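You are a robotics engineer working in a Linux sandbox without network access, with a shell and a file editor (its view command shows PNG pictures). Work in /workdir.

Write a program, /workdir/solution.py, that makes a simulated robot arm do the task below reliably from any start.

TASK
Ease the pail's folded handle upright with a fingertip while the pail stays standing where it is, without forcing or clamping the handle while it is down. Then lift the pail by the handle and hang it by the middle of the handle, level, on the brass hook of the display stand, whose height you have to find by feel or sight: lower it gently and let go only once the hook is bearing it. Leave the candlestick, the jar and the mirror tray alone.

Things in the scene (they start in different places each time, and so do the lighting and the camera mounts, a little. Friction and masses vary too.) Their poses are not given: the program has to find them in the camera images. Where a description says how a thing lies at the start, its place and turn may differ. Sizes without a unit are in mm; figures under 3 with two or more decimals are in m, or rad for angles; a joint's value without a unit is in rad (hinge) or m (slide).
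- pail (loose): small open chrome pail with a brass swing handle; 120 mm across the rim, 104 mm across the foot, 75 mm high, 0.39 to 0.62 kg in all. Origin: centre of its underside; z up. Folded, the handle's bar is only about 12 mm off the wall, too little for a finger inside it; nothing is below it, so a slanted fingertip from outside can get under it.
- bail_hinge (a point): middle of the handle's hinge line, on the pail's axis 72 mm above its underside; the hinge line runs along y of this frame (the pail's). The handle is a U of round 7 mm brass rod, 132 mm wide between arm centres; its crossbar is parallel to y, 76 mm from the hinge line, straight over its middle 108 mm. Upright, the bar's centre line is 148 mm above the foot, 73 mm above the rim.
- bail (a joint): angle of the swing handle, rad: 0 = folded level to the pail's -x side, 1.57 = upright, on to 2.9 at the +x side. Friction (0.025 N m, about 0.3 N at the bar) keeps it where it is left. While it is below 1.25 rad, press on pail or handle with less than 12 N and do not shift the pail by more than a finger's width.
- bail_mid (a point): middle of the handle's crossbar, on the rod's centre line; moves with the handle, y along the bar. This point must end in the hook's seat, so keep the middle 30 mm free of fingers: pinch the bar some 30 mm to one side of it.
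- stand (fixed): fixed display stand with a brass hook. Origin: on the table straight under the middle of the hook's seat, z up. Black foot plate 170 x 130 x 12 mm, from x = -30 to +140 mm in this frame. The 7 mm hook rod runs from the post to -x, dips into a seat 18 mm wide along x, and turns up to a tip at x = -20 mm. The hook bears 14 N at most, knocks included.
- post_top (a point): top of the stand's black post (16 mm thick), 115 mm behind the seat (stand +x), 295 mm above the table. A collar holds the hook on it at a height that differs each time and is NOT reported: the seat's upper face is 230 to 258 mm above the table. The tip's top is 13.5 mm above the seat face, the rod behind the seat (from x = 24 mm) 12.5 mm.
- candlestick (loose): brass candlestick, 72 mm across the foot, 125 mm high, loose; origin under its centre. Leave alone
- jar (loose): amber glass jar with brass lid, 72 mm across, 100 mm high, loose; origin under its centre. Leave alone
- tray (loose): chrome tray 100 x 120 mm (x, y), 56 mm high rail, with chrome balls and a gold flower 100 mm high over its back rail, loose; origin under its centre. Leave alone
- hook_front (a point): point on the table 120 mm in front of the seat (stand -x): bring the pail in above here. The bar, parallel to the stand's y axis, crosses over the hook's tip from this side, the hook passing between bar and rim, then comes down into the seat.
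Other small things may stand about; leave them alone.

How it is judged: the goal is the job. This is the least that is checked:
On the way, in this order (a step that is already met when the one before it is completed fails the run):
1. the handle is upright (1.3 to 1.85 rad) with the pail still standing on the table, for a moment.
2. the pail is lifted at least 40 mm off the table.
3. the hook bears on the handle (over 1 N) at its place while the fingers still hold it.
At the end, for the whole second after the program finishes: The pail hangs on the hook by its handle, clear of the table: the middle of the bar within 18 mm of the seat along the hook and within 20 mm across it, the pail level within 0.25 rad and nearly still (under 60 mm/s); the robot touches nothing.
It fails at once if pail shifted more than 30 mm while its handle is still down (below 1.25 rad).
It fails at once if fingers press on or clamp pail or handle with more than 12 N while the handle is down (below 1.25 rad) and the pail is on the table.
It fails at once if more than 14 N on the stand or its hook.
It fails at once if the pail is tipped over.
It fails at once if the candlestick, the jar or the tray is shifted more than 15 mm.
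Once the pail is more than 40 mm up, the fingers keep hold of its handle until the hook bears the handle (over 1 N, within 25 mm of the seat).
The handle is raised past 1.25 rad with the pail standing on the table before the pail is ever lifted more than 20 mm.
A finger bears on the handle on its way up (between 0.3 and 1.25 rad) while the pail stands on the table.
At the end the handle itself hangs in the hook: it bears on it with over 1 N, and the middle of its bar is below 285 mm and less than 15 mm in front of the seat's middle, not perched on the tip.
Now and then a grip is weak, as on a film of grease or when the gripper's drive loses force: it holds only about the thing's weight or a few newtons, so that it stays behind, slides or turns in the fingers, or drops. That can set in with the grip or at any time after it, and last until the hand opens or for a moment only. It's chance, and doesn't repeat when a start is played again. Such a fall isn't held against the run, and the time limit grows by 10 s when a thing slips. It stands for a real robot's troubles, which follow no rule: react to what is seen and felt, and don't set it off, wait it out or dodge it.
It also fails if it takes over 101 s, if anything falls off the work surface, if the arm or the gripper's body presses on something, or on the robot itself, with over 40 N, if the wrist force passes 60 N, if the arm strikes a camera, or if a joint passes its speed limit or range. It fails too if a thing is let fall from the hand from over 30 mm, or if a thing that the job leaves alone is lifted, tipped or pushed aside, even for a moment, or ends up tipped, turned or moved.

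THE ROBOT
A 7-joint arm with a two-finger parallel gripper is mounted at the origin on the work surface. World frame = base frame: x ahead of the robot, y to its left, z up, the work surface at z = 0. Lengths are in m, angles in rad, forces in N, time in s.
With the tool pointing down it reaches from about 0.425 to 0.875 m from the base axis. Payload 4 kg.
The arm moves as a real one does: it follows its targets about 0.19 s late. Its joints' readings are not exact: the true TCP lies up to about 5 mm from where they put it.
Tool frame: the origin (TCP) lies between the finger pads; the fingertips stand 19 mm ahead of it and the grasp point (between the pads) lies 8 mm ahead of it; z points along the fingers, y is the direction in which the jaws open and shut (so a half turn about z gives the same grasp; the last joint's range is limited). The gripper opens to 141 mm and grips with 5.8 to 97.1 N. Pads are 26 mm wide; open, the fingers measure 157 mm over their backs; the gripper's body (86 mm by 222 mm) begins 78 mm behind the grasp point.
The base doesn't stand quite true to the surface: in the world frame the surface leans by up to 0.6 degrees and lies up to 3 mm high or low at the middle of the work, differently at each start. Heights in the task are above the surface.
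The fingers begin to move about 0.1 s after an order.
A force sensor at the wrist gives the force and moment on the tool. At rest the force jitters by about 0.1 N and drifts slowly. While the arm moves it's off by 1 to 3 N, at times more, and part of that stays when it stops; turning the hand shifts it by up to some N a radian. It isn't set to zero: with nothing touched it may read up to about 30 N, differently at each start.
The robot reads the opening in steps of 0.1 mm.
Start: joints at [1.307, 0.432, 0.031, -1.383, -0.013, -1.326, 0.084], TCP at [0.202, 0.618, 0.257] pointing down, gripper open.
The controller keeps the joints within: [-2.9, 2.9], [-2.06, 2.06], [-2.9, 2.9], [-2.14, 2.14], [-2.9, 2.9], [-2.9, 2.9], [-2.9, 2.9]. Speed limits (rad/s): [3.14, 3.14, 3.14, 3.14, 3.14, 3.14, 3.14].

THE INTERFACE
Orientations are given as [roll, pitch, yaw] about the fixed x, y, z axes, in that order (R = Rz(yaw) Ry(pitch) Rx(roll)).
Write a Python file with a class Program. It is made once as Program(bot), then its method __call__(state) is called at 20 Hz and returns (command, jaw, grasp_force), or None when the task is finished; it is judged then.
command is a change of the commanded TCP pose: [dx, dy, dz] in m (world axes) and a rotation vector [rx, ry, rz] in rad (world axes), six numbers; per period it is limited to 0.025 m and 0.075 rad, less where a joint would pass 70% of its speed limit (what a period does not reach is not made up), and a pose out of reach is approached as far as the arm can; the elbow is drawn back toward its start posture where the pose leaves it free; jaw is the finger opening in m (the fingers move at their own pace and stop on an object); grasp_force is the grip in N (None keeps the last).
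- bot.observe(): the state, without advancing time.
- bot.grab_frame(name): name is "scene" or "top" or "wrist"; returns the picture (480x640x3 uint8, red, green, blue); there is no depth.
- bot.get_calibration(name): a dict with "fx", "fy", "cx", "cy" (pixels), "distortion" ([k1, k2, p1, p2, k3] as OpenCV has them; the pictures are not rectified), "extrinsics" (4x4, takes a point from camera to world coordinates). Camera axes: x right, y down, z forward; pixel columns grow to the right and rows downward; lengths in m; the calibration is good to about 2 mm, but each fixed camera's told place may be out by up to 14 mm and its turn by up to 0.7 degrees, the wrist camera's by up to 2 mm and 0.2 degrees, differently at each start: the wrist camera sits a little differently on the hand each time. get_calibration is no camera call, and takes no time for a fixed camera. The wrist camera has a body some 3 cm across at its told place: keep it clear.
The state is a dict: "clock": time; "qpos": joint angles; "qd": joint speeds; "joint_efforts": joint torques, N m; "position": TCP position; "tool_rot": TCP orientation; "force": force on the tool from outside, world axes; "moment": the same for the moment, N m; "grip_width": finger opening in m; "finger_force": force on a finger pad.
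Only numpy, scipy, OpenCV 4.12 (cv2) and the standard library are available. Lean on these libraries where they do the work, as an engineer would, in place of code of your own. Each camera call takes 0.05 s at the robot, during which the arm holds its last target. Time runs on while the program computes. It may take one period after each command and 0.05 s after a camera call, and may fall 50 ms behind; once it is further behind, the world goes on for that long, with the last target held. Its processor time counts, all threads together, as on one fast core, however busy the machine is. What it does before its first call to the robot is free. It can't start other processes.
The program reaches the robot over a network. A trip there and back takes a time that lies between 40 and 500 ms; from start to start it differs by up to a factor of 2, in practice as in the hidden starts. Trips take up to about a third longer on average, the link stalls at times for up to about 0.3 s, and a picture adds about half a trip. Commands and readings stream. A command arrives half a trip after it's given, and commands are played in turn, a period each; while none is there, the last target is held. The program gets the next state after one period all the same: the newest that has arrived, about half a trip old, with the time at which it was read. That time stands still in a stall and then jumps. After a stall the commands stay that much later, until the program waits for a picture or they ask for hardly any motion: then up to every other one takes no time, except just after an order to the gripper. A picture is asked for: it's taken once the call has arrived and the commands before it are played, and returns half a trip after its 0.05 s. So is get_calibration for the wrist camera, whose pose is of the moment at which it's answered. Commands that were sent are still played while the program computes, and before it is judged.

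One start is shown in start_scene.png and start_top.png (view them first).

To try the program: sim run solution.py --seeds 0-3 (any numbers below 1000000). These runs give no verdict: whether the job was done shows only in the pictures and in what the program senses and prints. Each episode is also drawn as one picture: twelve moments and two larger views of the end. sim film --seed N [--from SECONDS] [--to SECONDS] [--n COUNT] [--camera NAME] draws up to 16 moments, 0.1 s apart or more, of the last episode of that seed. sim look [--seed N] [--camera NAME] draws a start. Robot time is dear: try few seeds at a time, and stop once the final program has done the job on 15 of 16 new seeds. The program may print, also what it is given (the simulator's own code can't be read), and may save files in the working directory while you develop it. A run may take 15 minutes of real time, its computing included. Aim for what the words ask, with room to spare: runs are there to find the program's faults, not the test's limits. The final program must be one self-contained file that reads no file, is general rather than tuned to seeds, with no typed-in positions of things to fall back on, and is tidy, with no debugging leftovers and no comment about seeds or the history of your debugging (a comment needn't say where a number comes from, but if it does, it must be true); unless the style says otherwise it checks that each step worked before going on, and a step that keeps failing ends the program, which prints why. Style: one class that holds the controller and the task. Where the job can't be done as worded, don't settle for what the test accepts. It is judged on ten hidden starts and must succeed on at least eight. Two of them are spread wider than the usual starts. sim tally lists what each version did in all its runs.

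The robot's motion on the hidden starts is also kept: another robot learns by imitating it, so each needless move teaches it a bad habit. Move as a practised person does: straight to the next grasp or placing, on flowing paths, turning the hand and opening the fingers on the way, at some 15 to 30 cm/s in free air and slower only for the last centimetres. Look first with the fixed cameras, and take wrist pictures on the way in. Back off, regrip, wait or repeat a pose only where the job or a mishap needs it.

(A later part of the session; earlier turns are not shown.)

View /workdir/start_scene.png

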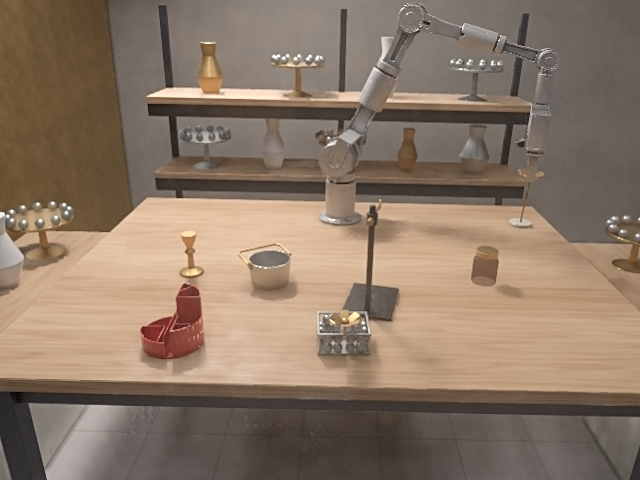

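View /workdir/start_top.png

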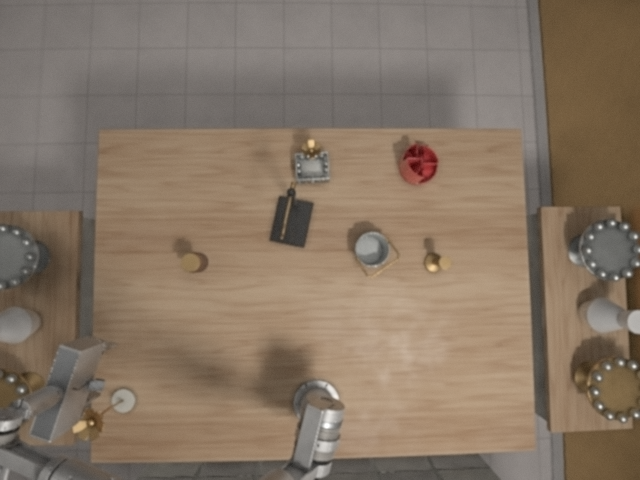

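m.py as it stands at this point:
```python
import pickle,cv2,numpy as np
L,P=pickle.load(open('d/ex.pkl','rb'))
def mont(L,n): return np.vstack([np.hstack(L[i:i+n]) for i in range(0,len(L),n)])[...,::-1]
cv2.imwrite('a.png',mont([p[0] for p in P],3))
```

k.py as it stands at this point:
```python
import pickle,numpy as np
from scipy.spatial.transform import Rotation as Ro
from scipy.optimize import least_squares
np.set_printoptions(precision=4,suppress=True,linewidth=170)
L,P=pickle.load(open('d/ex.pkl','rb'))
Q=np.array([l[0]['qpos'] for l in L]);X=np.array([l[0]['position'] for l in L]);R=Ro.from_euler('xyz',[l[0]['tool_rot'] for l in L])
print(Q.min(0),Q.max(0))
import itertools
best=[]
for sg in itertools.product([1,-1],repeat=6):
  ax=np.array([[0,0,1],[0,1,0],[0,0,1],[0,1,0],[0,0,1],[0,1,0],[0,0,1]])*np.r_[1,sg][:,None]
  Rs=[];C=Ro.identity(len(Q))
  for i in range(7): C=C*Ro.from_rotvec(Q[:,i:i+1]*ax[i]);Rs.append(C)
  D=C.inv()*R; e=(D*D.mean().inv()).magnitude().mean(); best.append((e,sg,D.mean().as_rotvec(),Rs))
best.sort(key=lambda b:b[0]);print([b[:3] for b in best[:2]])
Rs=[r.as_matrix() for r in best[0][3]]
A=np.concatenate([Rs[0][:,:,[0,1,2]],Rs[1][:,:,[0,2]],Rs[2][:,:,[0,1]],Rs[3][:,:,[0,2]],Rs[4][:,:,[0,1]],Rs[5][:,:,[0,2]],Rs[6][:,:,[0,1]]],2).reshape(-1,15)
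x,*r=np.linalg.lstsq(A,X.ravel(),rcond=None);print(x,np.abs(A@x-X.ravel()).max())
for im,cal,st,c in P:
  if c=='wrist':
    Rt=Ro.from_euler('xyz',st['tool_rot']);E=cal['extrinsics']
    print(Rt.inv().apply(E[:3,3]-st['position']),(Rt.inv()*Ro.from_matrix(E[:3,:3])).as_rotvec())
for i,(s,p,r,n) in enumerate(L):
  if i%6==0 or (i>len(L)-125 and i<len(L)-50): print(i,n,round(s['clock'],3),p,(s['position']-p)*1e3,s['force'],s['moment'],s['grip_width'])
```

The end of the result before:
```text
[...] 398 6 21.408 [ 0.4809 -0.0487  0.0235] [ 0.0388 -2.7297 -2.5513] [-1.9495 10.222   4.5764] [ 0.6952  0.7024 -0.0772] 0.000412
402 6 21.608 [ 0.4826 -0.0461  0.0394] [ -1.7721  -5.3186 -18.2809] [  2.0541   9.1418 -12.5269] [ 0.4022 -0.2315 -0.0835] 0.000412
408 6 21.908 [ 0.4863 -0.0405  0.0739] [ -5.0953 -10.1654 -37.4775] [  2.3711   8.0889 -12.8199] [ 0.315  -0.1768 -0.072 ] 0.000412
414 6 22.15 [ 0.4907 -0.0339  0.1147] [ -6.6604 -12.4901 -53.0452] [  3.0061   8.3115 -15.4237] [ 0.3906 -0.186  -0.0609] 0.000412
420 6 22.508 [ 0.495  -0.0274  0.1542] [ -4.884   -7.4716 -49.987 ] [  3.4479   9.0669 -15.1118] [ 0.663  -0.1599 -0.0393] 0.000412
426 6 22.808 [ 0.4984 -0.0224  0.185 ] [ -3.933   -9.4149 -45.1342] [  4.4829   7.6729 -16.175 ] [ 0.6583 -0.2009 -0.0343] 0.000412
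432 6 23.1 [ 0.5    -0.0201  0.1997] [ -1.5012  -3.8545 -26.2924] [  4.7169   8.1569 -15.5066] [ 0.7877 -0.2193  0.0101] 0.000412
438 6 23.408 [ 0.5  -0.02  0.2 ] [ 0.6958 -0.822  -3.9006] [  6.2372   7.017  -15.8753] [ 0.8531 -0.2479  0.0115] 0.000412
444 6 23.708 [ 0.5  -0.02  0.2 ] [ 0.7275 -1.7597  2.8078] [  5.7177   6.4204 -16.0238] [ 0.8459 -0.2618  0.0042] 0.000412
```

```bash
cd /workdir; cat > m.py <<'E'
import pickle,cv2,numpy as np,glob
np.set_printoptions(precision=4,suppress=True,linewidth=170)
T=[pickle.load(open(f,'rb')) for f in sorted(glob.glob('d/p*.pkl'))]
def mont(L,n): return np.vstack([np.hstack(L[i:i+n]) for i in range(0,len(L),n)])[...,::-1]
print(np.array([t['st']['qpos'] for t in T])-[1.307, 0.432, 0.031, -1.383, -0.013, -1.326, 0.084])
def ch(im):
    l=np.log(cv2.GaussianBlur(im.astype(np.float32),(0,0),.7)+6)
    f=np.dstack([l[...,0]-l[...,1],l[...,1]-l[...,2],l.mean(2)])
    f=f-np.median(f.reshape(-1,3),0)
    return np.clip(128+np.dstack([f[...,0]*500,f[...,1]*350,f[...,2]*0]),0,255).astype(np.uint8)
S=[0,3,6,13,14,17]
cv2.imwrite('a.png',cv2.resize(mont([ch(T[i]['top'][120:360,120:520]) for i in S]+[ch(T[i]['scene'][170:410,140:540]) for i in S],3),None,fx=1.5,fy=1.5))
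E
python3 m.py
```

View /workdir/a.png

```text
[[-0.0013  0.0054  0.0032 -0.0004 -0.0002  0.0025  0.0017]
 [ 0.0033  0.0054  0.0031 -0.0004  0.003   0.0024  0.0018]
 [-0.0024  0.0005  0.0032 -0.0052 -0.0002  0.0024  0.0015]
 [-0.0033  0.0005  0.0032 -0.0052  0.003   0.0024  0.0012]
 [ 0.0031  0.0005  0.0032 -0.0004 -0.0004 -0.0003  0.0018]
 [-0.0012  0.0005  0.0032 -0.0004 -0.0002  0.0025  0.0017]
 [ 0.0032  0.0005  0.0031 -0.0004 -0.0003  0.0021  0.0019]
 [-0.0032  0.0053  0.0032 -0.0052  0.0031  0.0024  0.0015]
 [ 0.0032  0.0005  0.0032 -0.0004  0.0032 -0.0009  0.0017]
 [ 0.0033  0.0005  0.0032 -0.0052 -0.0003  0.0022  0.0018]
 [ 0.0028  0.0005  0.0032 -0.0051  0.0031  0.0025  0.002 ]
 [-0.0032  0.0005  0.0032 -0.0004 -0.0002 -0.0015  0.0014]
 [-0.0032  0.0005  0.0032 -0.0051 -0.0002  0.0007  0.0013]
 [ 0.0033  0.0005  0.0033 -0.0051 -0.0002  0.0025  0.0019]
 [-0.0032  0.0005  0.0032 -0.0004 -0.0002 -0.0015  0.0013]
 [-0.0023  0.0005  0.0032 -0.0004 -0.0002  0.0025  0.0016]
 [-0.0011  0.0053  0.0032 -0.0051 -0.0002  0.0024  0.0017]
 [-0.0028  0.0054  0.0032 -0.0004  0.0031  0.0025  0.0016]
 [-0.0032  0.0005  0.0032 -0.0004 -0.0002  0.0025  0.0013]
 [-0.0032  0.0005  0.0033 -0.0052 -0.0002  0.0024  0.0013]]
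```

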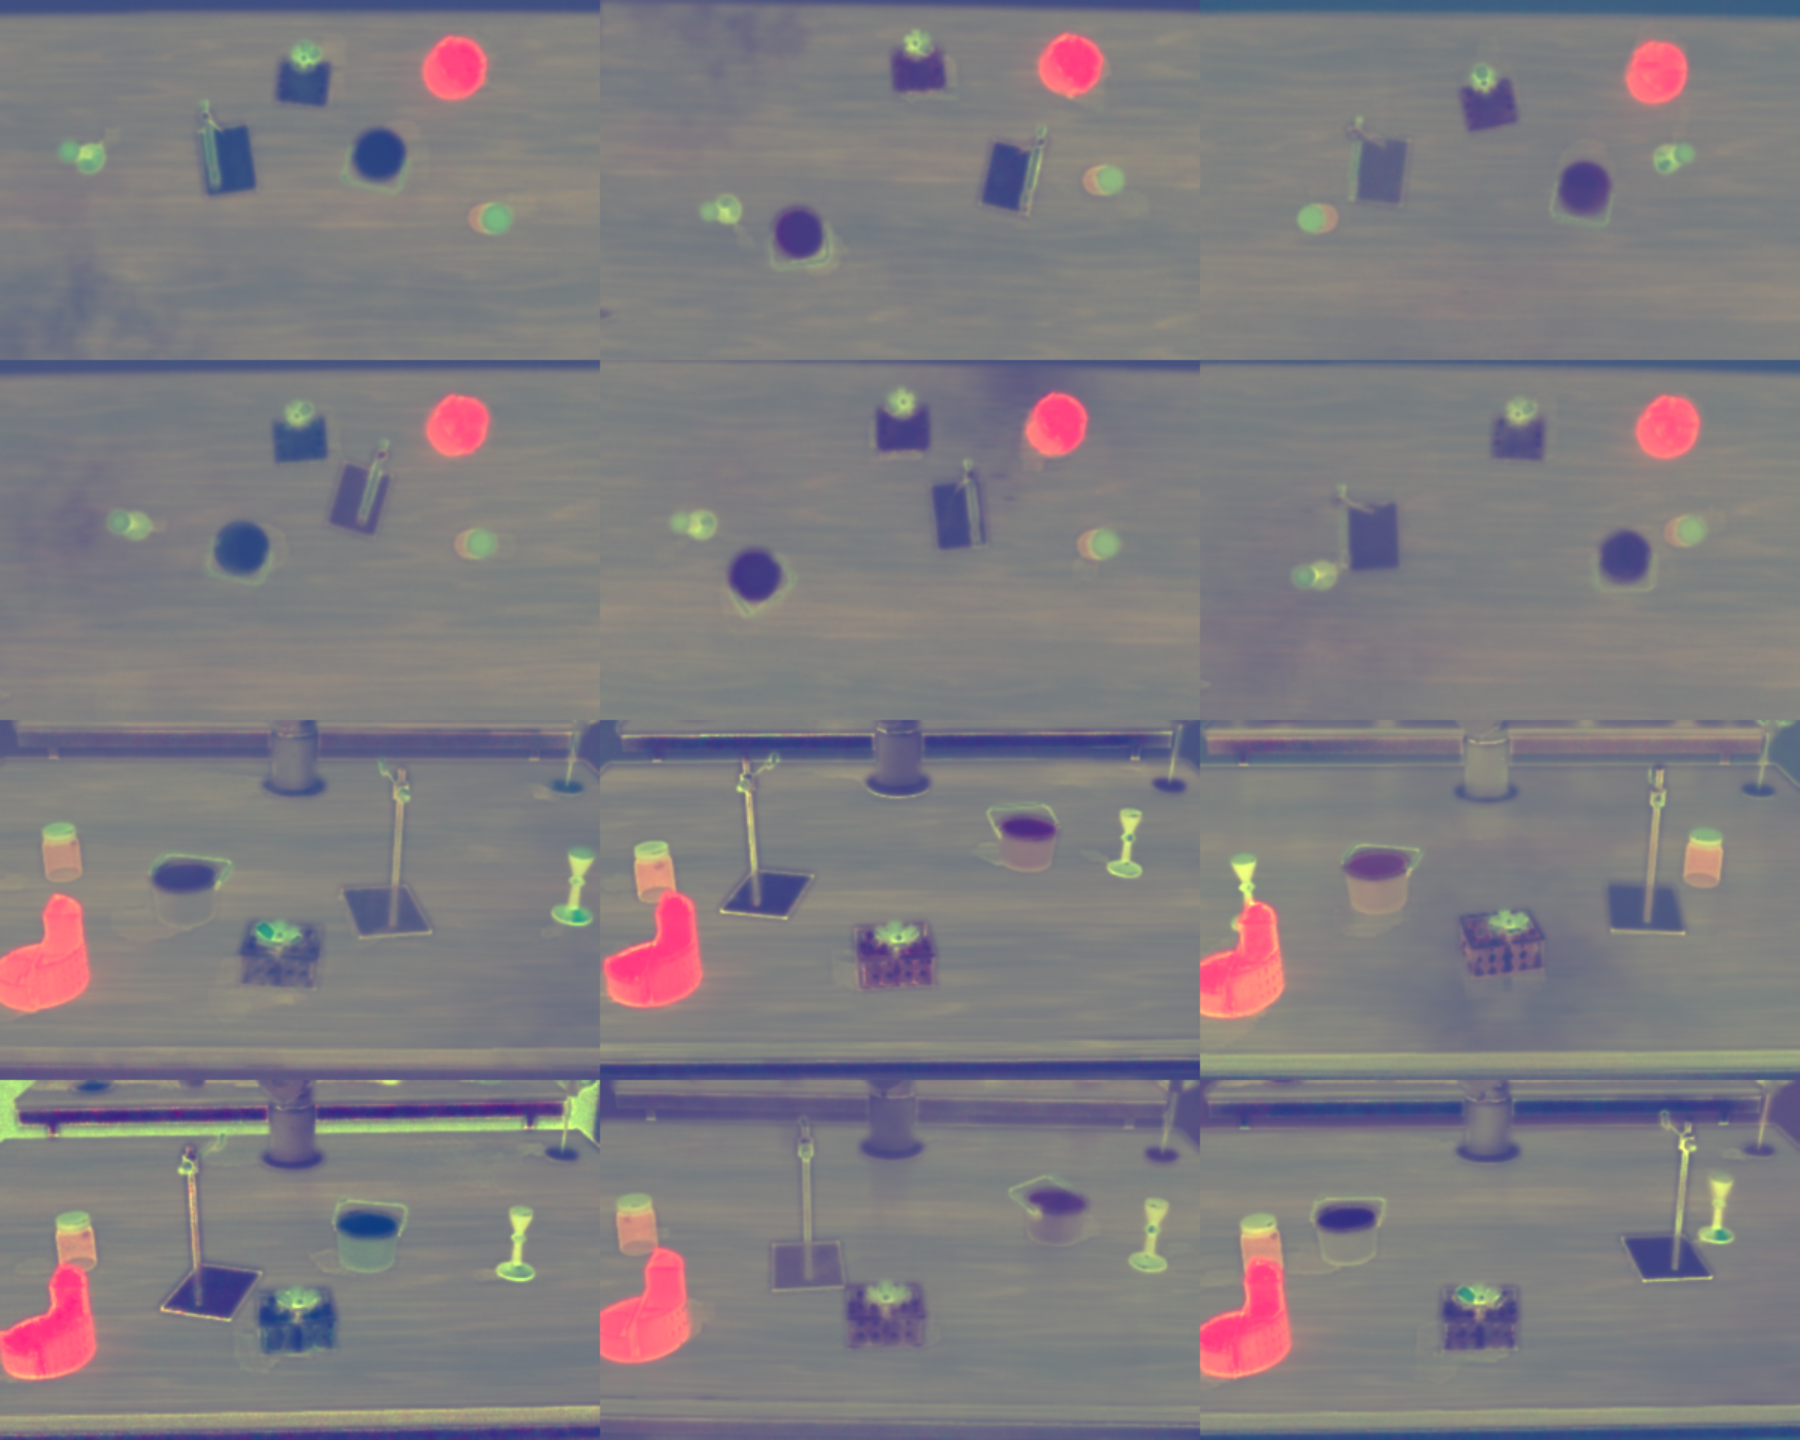

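```bash
cd /workdir; cat > vis.py <<'E'
import cv2
import numpy as np
from scipy import ndimage, optimize
from scipy.spatial.transform import Rotation

HINGE_Z, RIM_Z, RIM_R = 0.072, 0.075, 0.060
BAIL_R, BAIL_HALF, BAR_HALF, ROD_R = 0.076, 0.066, 0.054, 0.0035

def rot_z(a):
    return Rotation.from_rotvec([0, 0, a])

class View:
    def __init__(self, image, calibration, pose=None, rows=None):
        self.c = calibration
        self.pose = np.array(calibration["extrinsics"]) if pose is None else pose
        self.rows = rows or image.shape[0]
        self.image = image
        log = np.log(cv2.GaussianBlur(image.astype(np.float32), (0, 0), 0.7) + 6)
        r, g, b = cv2.split(log)
        self.warm, self.brass, self.light = r - b, (g - b) - 0.8 * (r - g), (r + g + b) / 3

    def project(self, points):
        p = (points - self.pose[:3, 3]) @ self.pose[:3, :3]
        uv = p[..., :2] / np.maximum(p[..., 2:], 0.01)
        r2 = np.minimum((uv ** 2).sum(-1, keepdims=True), 2.0)
        c = self.c
        k1, k2 = c["distortion"][:2]
        return uv * (1 + k1 * r2 + k2 * r2 ** 2) * [c["fx"], c["fy"]] + [c["cx"], c["cy"]]

    def at(self, channel, uv):
        return ndimage.map_coordinates(channel[:self.rows], [uv[..., 1], uv[..., 0]], order=1, cval=np.nan)

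    def sample(self, channel, points):
        return self.at(channel, self.project(points))

def grid(lo, hi, step, z):
    x, y = np.meshgrid(np.arange(lo[0], hi[0], step), np.arange(lo[1], hi[1], step), indexing="ij")
    return np.dstack([x, y, np.full_like(x, z)])

def contrast(a):
    return np.nan_to_num(a - np.nanmedian(a)).astype(np.float32)

def bail_points(origin, yaw, angle, r, y):
    x = -r * np.cos(angle)
    return origin + np.stack(np.broadcast_arrays(x * np.cos(yaw) - y * np.sin(yaw), x * np.sin(yaw) + y * np.cos(yaw), HINGE_Z + r * np.sin(angle)), -1)

ARM = np.linspace(0.014, 0.060, 8)
BAIL = np.array([np.r_[ARM, np.full(16, BAIL_R), ARM], np.r_[np.full(8, -BAIL_HALF), np.linspace(-0.05, 0.05, 16), np.full(8, BAIL_HALF)]])

def match(field, template):
    h = len(template) // 2
    return cv2.matchTemplate(cv2.copyMakeBorder(field, h, h, h, h, cv2.BORDER_CONSTANT), template.astype(np.float32), cv2.TM_CCOEFF_NORMED)

def spot_pail(v, lo, hi, angles, step=0.003):
    g = grid(lo, hi, step, RIM_Z)
    grey = np.clip(-contrast(v.sample(v.warm, g)), 0, 0.6)
    n = int(0.085 / step)
    d = np.hypot(*np.mgrid[-n:n + 1, -n:n + 1]) * step
    score = match(grey + np.float32(1e-3) * np.indices(grey.shape).sum(0).astype(np.float32) % 2e-3, d < RIM_R - 0.002)
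    ridge = cv2.morphologyEx(v.brass, cv2.MORPH_TOPHAT, np.ones((7,7) if v.rows==480 else (21,21), np.uint8))
    out = []
    yaws = np.arange(-np.pi, np.pi, 0.04)
    for _ in range(3):
        i = np.unravel_index(score.argmax(), score.shape)
        o = g[i] - [0, 0, RIM_Z]
        s = np.nan_to_num(v.sample(ridge, bail_points(o, yaws[:, None, None], angles[:, None], *BAIL)))
        s = np.sqrt(s).mean(-1)
        a, b = np.unravel_index(s.argmax(), s.shape)
        out.append((score[i], s.max(), o, yaws[a], angles[b]))
        score[np.linalg.norm(g - g[i], axis=-1) < 0.09] = -1
    return out

def spot_stand(v, lo, hi, step=0.004):
    g = grid(lo, hi, step, 0.012)
    dark = np.clip(-contrast(v.sample(v.light, g)), 0, 0.9)
    n = int(0.125 / step)
    t = grid([-n * step] * 2, [(n + .5) * step] * 2, step, 0)
    best = []
    for yaw in np.arange(-1.0, 1.01, 0.05):
        q = np.abs(t @ rot_z(yaw).as_matrix())
        s = match(dark, np.clip(0.5 - np.maximum(q[..., 0] - 0.085, q[..., 1] - 0.065) / step, 0, 1))
        i = np.unravel_index(s.argmax(), s.shape)
        best.append((s[i], yaw, g[i] - rot_z(yaw).apply([0.055, 0, 0.012])))
    return max(best, key=lambda b: b[0])
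E
cat > m.py <<'E'
import pickle,glob,time
from vis import *
np.set_printoptions(precision=3,suppress=True,linewidth=170)
T=[pickle.load(open(f,'rb')) for f in sorted(glob.glob('d/p*.pkl'))]
def mont(L,n): return np.vstack([np.hstack(L[i:i+n]) for i in range(0,len(L),n)])[...,::-1]
O=[]
for k,t in enumerate(T):
    t0=time.time();v=View(t['top'],t['top_cal']); o=spot_pail(v,(.3,-.6),(.92,.6),np.arange(0,.5,.1)); s=spot_stand(v,(.3,-.6),(.92,.6))
    print(k,np.array([x[:2] for x in o]).ravel(),o[0][2],'%.2f %.2f r %.3f'%(o[0][3],o[0][4],np.hypot(*o[0][2][:2])),'%.2f %.2f'%s[:2],s[2],'%.2f'%(time.time()-t0))
    im=cv2.resize(t['top'],None,fx=1.5,fy=1.5)
    for p in v.project(np.r_[bail_points(*o[0][2:],*BAIL),s[2]+rot_z(s[1]).apply([[x,y,.012] for x in(-.03,.14) for y in (-.065,.065)]+[[.115,0,.295]])]): cv2.circle(im,tuple(((p+.5)*1.5).astype(int)),1,(0,255,0),-1)
    O.append(im[230:480,250:720])
cv2.imwrite('a.png',mont(O,4))
E
python3 m.py
```

View /workdir/a.png

```text
0 [0.947 0.19  0.797 0.088 0.713 0.06 ] [ 0.645 -0.192  0.   ] -0.30 0.00 r 0.673 1.00 -1.00 [0.834 0.514 0.   ] 0.09
1 [0.946 0.134 0.823 0.091 0.615 0.061] [0.627 0.264 0.   ] 0.58 0.20 r 0.680 1.00 -1.00 [0.814 0.602 0.   ] 0.08
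2 [0.944 0.15  0.741 0.081 0.713 0.044] [ 0.669 -0.147  0.   ] -0.30 0.00 r 0.685 1.00 -1.00 [0.722 0.574 0.   ] 0.07
3 [0.937 0.149 0.754 0.099 0.722 0.105] [0.432 0.243 0.   ] 0.14 0.10 r 0.496 1.00 -1.00 [0.87 0.27 0.  ] 0.08
4 [0.945 0.172 0.813 0.082 0.644 0.07 ] [ 0.645 -0.093  0.   ] -0.14 0.30 r 0.652 0.93 -0.20 [0.55  0.139 0.   ] 0.07
5 [0.948 0.175 0.77  0.091 0.71  0.106] [0.639 0.282 0.   ] -0.42 0.30 r 0.698 0.93 -0.50 [0.712 0.606 0.   ] 0.07
6 [0.94  0.161 0.787 0.073 0.767 0.087] [ 0.57  -0.207  0.   ] -0.18 0.00 r 0.606 0.93 -0.10 [0.553 0.281 0.   ] 0.07
7 [0.944 0.172 0.757 0.091 0.751 0.089] [0.594 0.24  0.   ] -0.10 0.40 r 0.641 1.00 -0.05 [0.697 0.455 0.   ] 0.07
8 [0.942 0.163 0.795 0.083 0.673 0.071] [ 0.543 -0.15   0.   ] 0.30 0.10 r 0.563 0.94 -0.10 [0.569 0.097 0.   ] 0.07
9 [0.943 0.184 0.785 0.095 0.73  0.102] [0.627 0.348 0.   ] 0.18 0.30 r 0.717 1.00 -1.00 [0.822 0.486 0.   ] 0.07
10 [0.949 0.156 0.787 0.083 0.714 0.056] [ 0.642 -0.267  0.   ] -0.26 0.10 r 0.695 1.00 -0.10 [0.805 0.261 0.   ] 0.07
11 [0.953 0.185 0.807 0.079 0.729 0.082] [ 0.63  -0.228  0.   ] -0.58 0.10 r 0.670 0.95 -0.25 [0.531 0.19  0.   ] 0.07
12 [0.952 0.159 0.77  0.09  0.726 0.088] [0.669 0.255 0.   ] -0.34 0.30 r 0.716 0.80 -1.00 [ 0.818 -0.318  0.   ] 0.07
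13 [0.934 0.167 0.757 0.079 0.722 0.044] [0.576 0.147 0.   ] -0.26 0.20 r 0.594 0.91 -0.30 [ 0.639 -0.116  0.   ] 0.07
14 [0.947 0.16  0.7   0.087 0.666 0.062] [0.468 0.333 0.   ] 0.62 0.20 r 0.574 0.91 0.15 [ 0.566 -0.148  0.   ] 0.07
15 [0.929 0.145 0.732 0.097 0.713 0.082] [ 0.531 -0.216  0.   ] -0.50 0.00 r 0.573 0.90 -0.10 [0.529 0.229 0.   ] 0.08
16 [0.95  0.166 0.774 0.099 0.721 0.057] [0.48  0.222 0.   ] 0.06 0.20 r 0.529 0.88 0.25 [ 0.559 -0.182  0.   ] 0.07
17 [0.942 0.146 0.764 0.082 0.754 0.083] [ 0.522 -0.258  0.   ] 0.02 0.10 r 0.582 1.00 -1.00 [0.818 0.63  0.   ] 0.08
18 [0.947 0.144 0.78  0.086 0.714 0.061] [0.534 0.144 0.   ] -0.30 0.20 r 0.553 0.93 0.05 [ 0.541 -0.151 -0.   ] 0.08
19 [0.945 0.168 0.764 0.093 0.646 0.062] [0.684 0.21  0.   ] -0.42 0.40 r 0.716 0.90 0.05 [ 0.577 -0.079 -0.   ] 0.08
```

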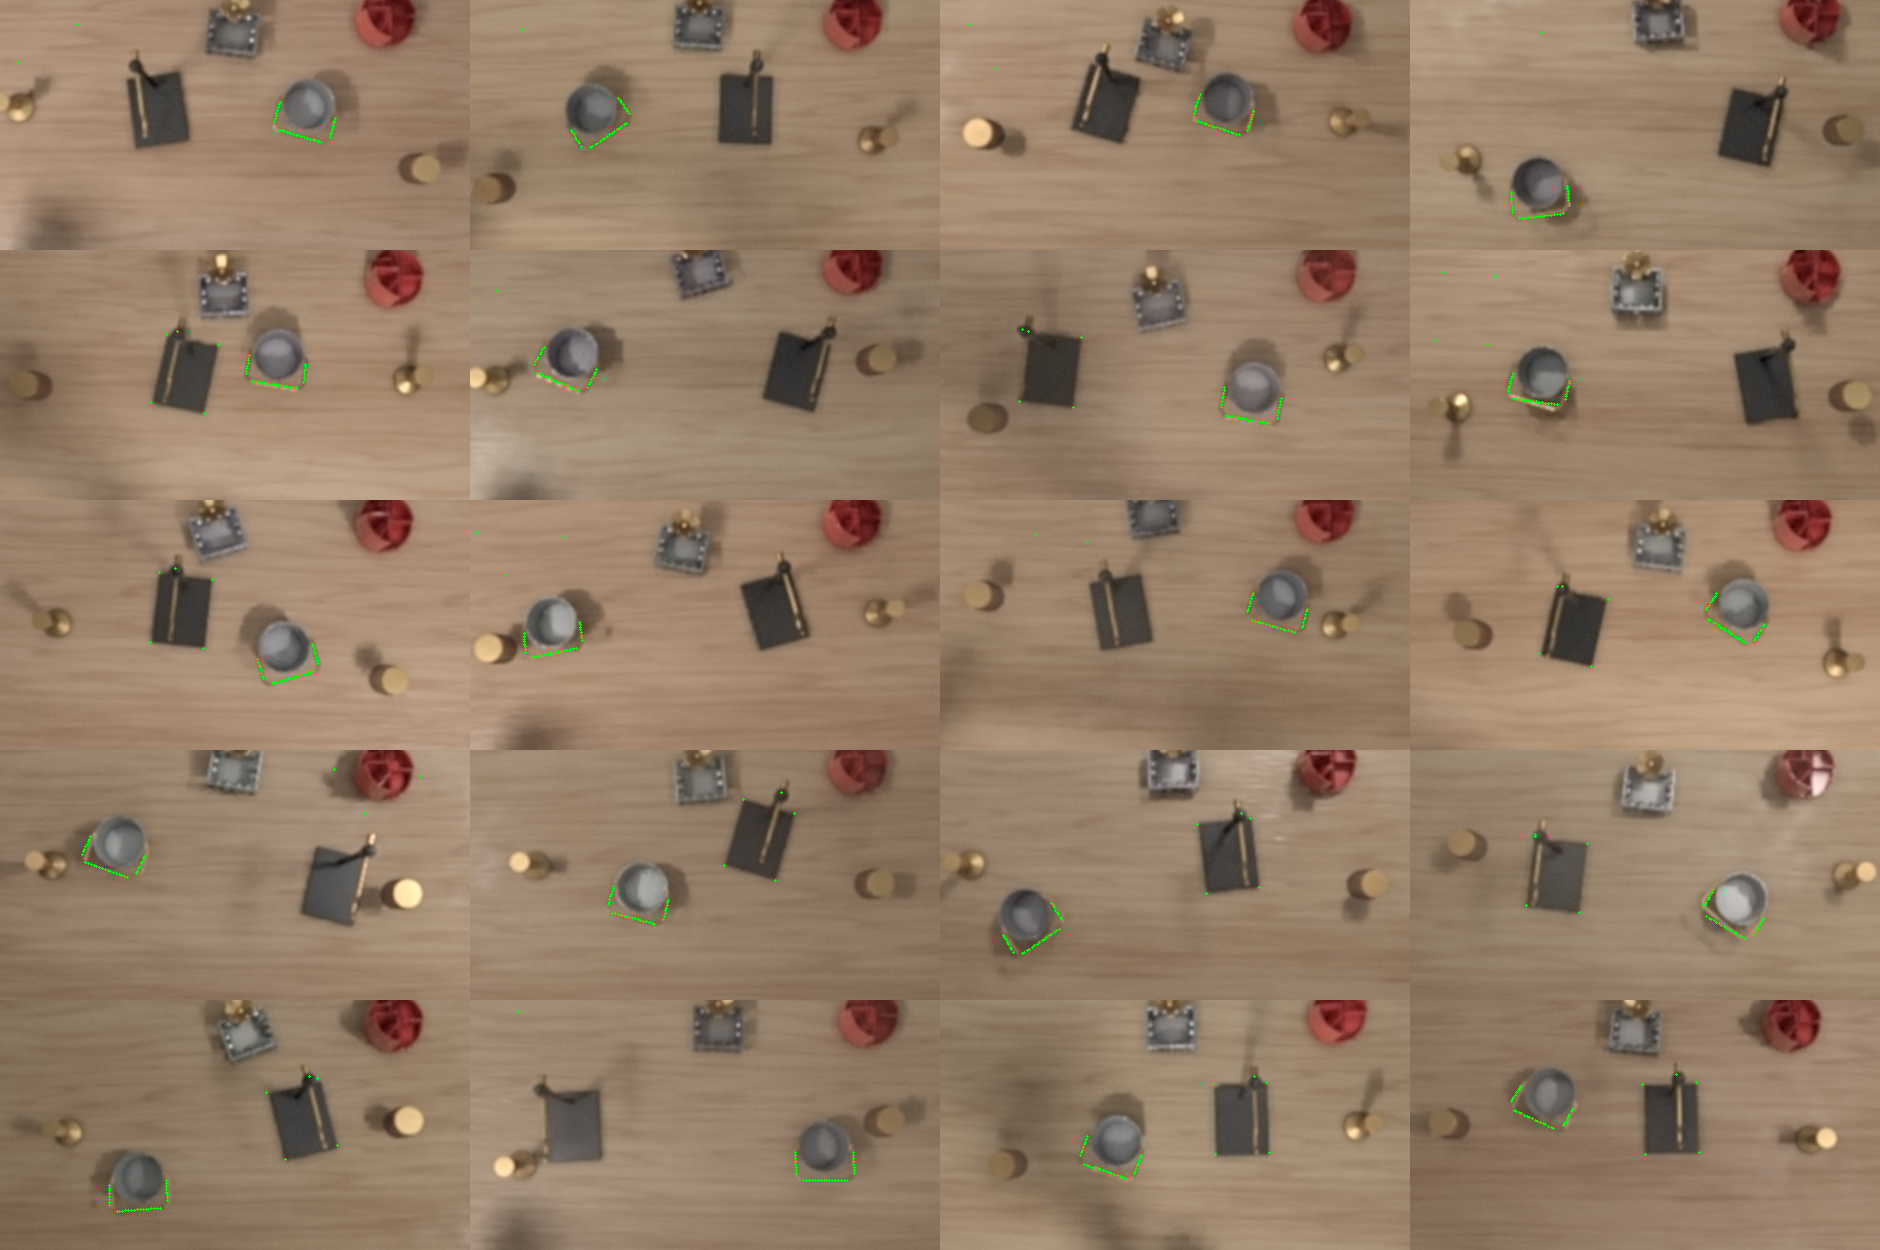

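```bash
cd /workdir; python3 - <<'E'
s=open('vis.py').read()
a=s.index('def match');b=s.index('def spot_pail')
s=s[:a]+'''def match(field, template):
    t = (template - template.mean()).astype(np.float32)
    size, edge = t.shape, cv2.BORDER_CONSTANT
    spread = cv2.blur(field ** 2, size, borderType=edge) - cv2.blur(field, size, borderType=edge) ** 2
    return cv2.filter2D(field, -1, t, borderType=edge) / (t.size * t.std() * np.sqrt(spread + 0.03 ** 2))

'''+s[b:]
s=s.replace("grey + np.float32(1e-3) * np.indices(grey.shape).sum(0).astype(np.float32) % 2e-3","grey")
s+='''
def clutter(v, lo, hi):
    g = grid(lo, hi, 0.008, 0.10)
    brass, warm = (contrast(v.sample(c, g)) for c in (v.brass, v.warm))
    m = ((brass > 0.11) | (warm > 0.3)).astype(np.uint8)
    return g[cv2.morphologyEx(m, cv2.MORPH_OPEN, np.ones((3, 3), np.uint8)) > 0]
'''
open('vis.py','w').write(s)
s=open('m.py').read()
s=s.replace("    O.append","    for p in v.project(clutter(v,(.3,-.65),(.92,.65))): cv2.circle(im,tuple(((p+.5)*1.5).astype(int)),1,(0,0,255),-1)\n    O.append").replace("230:480,250:720","190:480,220:750")
open('m.py','w').write(s)
E
python3 m.py
cat > k.py <<'E'
import pickle,numpy as np
from scipy.spatial.transform import Rotation as Ro
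np.set_printoptions(precision=3,suppress=True,linewidth=170)
L,P=pickle.load(open('d/ex.pkl','rb'))
for s,p,r,n in L[::15]:
    R=Ro.from_euler('xyz',s['tool_rot']);w=s['position']-R.apply([0,0,.3427])-[0,0,.2428];q=s['qpos']
    print(q,'%.3f %.3f'%(np.linalg.norm(w),np.sqrt(.5132**2+.4439**2+2*.5132*.4439*np.cos(q[3])+.048**2)),'%.2f'%(np.arctan2(w[1],w[0])-s['tool_rot'][2]), (R*Ro.from_rotvec(r).inv()).as_rotvec()*1e3)
E
python3 k.py
```

View /workdir/a.png

```text
0 [0.927 0.19  0.771 0.088 0.622 0.087] [ 0.645 -0.192  0.   ] -0.30 0.00 r 0.673 0.88 0.15 [0.59  0.156 0.   ] 0.19
1 [0.927 0.134 0.8   0.091 0.584 0.065] [0.627 0.264 0.   ] 0.58 0.20 r 0.680 0.94 -0.05 [ 0.569 -0.093  0.   ] 0.19
2 [0.923 0.15  0.715 0.081 0.65  0.083] [ 0.669 -0.147  0.   ] -0.30 0.00 r 0.685 0.87 -0.30 [0.607 0.16  0.   ] 0.19
3 [0.912 0.149 0.727 0.099 0.702 0.105] [0.432 0.243 0.   ] 0.14 0.10 r 0.496 0.92 -0.20 [ 0.522 -0.249  0.   ] 0.18
4 [0.926 0.172 0.791 0.082 0.623 0.07 ] [ 0.645 -0.093  0.   ] -0.14 0.30 r 0.652 0.93 -0.20 [0.55  0.139 0.   ] 0.19
5 [0.924 0.175 0.74  0.091 0.687 0.106] [0.639 0.282 0.   ] -0.42 0.30 r 0.698 0.91 -0.30 [ 0.539 -0.224  0.   ] 0.20
6 [0.91  0.161 0.753 0.073 0.705 0.087] [ 0.57  -0.207  0.   ] -0.18 0.00 r 0.606 0.93 -0.10 [0.553 0.281 0.   ] 0.18
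7 [0.924 0.172 0.736 0.091 0.734 0.087] [0.594 0.24  0.   ] -0.10 0.40 r 0.641 0.95 0.15 [ 0.53  -0.292  0.   ] 0.19
8 [0.924 0.163 0.775 0.083 0.533 0.073] [ 0.543 -0.15   0.   ] 0.30 0.10 r 0.563 0.94 -0.10 [0.569 0.097 0.   ] 0.20
9 [0.925 0.184 0.765 0.095 0.708 0.102] [0.627 0.348 0.   ] 0.18 0.30 r 0.717 0.90 0.25 [ 0.595 -0.198  0.   ] 0.20
10 [0.933 0.156 0.763 0.083 0.522 0.061] [ 0.642 -0.267  0.   ] -0.26 0.10 r 0.695 0.92 0.20 [0.542 0.101 0.   ] 0.19
11 [0.935 0.185 0.786 0.079 0.71  0.082] [ 0.63  -0.228  0.   ] -0.58 0.10 r 0.670 0.95 -0.25 [0.531 0.19  0.   ] 0.19
12 [0.931 0.159 0.746 0.09  0.705 0.088] [0.669 0.255 0.   ] -0.34 0.30 r 0.716 0.80 -1.00 [ 0.818 -0.318  0.   ] 0.19
13 [0.91  0.167 0.73  0.079 0.553 0.066] [0.576 0.147 0.   ] -0.26 0.20 r 0.594 0.90 -0.30 [ 0.639 -0.116  0.   ] 0.19
14 [0.924 0.16  0.677 0.087 0.593 0.086] [0.468 0.333 0.   ] 0.62 0.20 r 0.574 0.91 0.15 [ 0.566 -0.148  0.   ] 0.19
15 [0.898 0.145 0.69  0.097 0.683 0.082] [ 0.531 -0.216  0.   ] -0.50 0.00 r 0.573 0.89 -0.10 [0.529 0.229 0.   ] 0.19
16 [0.931 0.166 0.752 0.099 0.623 0.09 ] [0.48  0.222 0.   ] 0.06 0.20 r 0.529 0.87 0.25 [ 0.559 -0.182  0.   ] 0.18
17 [0.912 0.146 0.723 0.082 0.716 0.083] [ 0.522 -0.258  0.   ] 0.02 0.10 r 0.582 0.81 0.05 [ 0.509  0.329 -0.   ] 0.19
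18 [0.928 0.144 0.757 0.086 0.579 0.075] [0.534 0.144 0.   ] -0.30 0.20 r 0.553 0.92 0.05 [ 0.541 -0.151 -0.   ] 0.21
19 [0.919 0.168 0.739 0.093 0.518 0.068] [0.684 0.21  0.   ] -0.42 0.40 r 0.716 0.89 0.05 [ 0.577 -0.079 -0.   ] 0.20
[ 1.306  0.437  0.034 -1.383 -0.013 -1.323  0.086] 0.742 0.740 0.00 [ 0.  0. -0.]
[ 1.306  0.437  0.034 -1.383 -0.013 -1.323  0.086] 0.742 0.740 0.00 [  0.047  -0.027 -11.24 ]
[ 1.212  0.329 -0.004 -1.49  -0.    -1.321 -0.124] 0.706 0.707 -0.20 [  1.612  -2.954 -58.211]
[ 0.982  0.193 -0.096 -1.584  0.017 -1.36  -0.605] 0.671 0.676 -0.68 [  4.103  -4.822 -45.524]
[ 0.824  0.169 -0.137 -1.573  0.024 -1.399 -0.881] 0.672 0.679 -0.95 [ 1.518 -0.908 -4.294]
[ 0.681  0.14  -0.193 -1.64   0.028 -1.361 -1.087] 0.646 0.657 -1.16 [ 2.62  -2.727  1.601]
[ 0.504  0.148 -0.232 -1.666  0.038 -1.33  -1.301] 0.635 0.648 -1.37 [ 3.149 -0.852 -3.669]
[ 0.452  0.145 -0.198 -1.673  0.032 -1.323 -1.322] 0.634 0.645 -1.39 [ 3.327 -3.228  0.813]
[ 0.21   0.228 -0.241 -1.642  0.058 -1.281 -1.613] 0.642 0.656 -1.65 [1.721 2.436 1.052]
[-0.104  0.384 -0.223 -1.503  0.087 -1.261 -1.897] 0.689 0.702 -1.91 [ -0.719  -1.989 -10.253]
[-0.18   0.405 -0.157 -1.473  0.067 -1.267 -1.917] 0.703 0.712 -1.94 [2.195 2.238 2.592]
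[-0.203  0.358 -0.134 -1.585  0.09  -1.111 -1.933] 0.665 0.675 -1.96 [ 2.463 82.135 -0.029]
[-0.238  0.297 -0.108 -1.778  0.177 -0.807 -2.013] 0.594 0.607 -1.99 [ 2.975 15.46   0.724]
[-0.254  0.292 -0.089 -1.795  0.18  -0.779 -2.017] 0.589 0.601 -1.99 [ 2.704 -1.533  0.532]
[-0.26   0.29  -0.08  -1.797  0.17  -0.788 -1.985] 0.589 0.601 -1.96 [-24.92  -45.155  75.474]
[-0.171  0.312 -0.116 -1.718  0.143 -1.031 -1.53 ] 0.617 0.629 -1.54 [ -70.091 -117.779  196.798]
[-0.162  0.357 -0.123 -1.639  0.244 -1.305 -1.053] 0.641 0.657 -1.02 [-35.382 -55.359  77.283]
[-0.202  0.364 -0.08  -1.633  0.263 -1.351 -0.963] 0.645 0.659 -0.93 [ 0.897 -1.345 -3.079]
[-0.194  0.355 -0.036 -1.709  0.209 -1.252 -1.082] 0.622 0.632 -1.07 [  34.682   40.155 -171.953]
[-0.106  0.356  0.028 -1.932  0.068 -0.918 -1.409] 0.548 0.549 -1.46 [  34.953   34.529 -159.602]
[-0.03   0.386  0.025 -2.056 -0.009 -0.698 -1.569] 0.502 0.500 -1.68 [ 3.655 -1.459 -1.458]
[-0.006  0.395 -0.004 -2.053  0.007 -0.693 -1.585] 0.501 0.502 -1.68 [ 2.583 -0.923 -0.151]
[ 0.011  0.404 -0.025 -2.05   0.02  -0.687 -1.597] 0.500 0.503 -1.68 [ 2.61  -1.474 -0.218]
[ 0.024  0.411 -0.04  -2.048  0.03  -0.681 -1.606] 0.500 0.503 -1.68 [ 2.606 -1.503 -0.24 ]
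[ 0.034  0.419 -0.053 -2.047  0.039 -0.675 -1.615] 0.499 0.504 -1.68 [ 2.607 -1.479 -0.234]
[ 0.042  0.426 -0.063 -2.047  0.046 -0.669 -1.622] 0.498 0.504 -1.68 [ 2.603 -1.336 -0.215]
[ 0.048  0.428 -0.071 -2.044  0.052 -0.671 -1.627] 0.499 0.505 -1.68 [ 2.702 -0.247 -0.157]
[ 0.084  0.423 -0.101 -2.044  0.038 -0.674 -1.57 ] 0.498 0.505 -1.63 [64.826 25.783 83.614]
[ 0.375  0.336 -0.261 -1.997 -0.143 -0.807 -1.07 ] 0.516 0.524 -1.23 [108.274  38.726 151.146]
[ 0.575  0.304 -0.338 -1.884 -0.308 -1.048 -0.623] 0.564 0.568 -0.80 [30.333  6.179 36.548]
```

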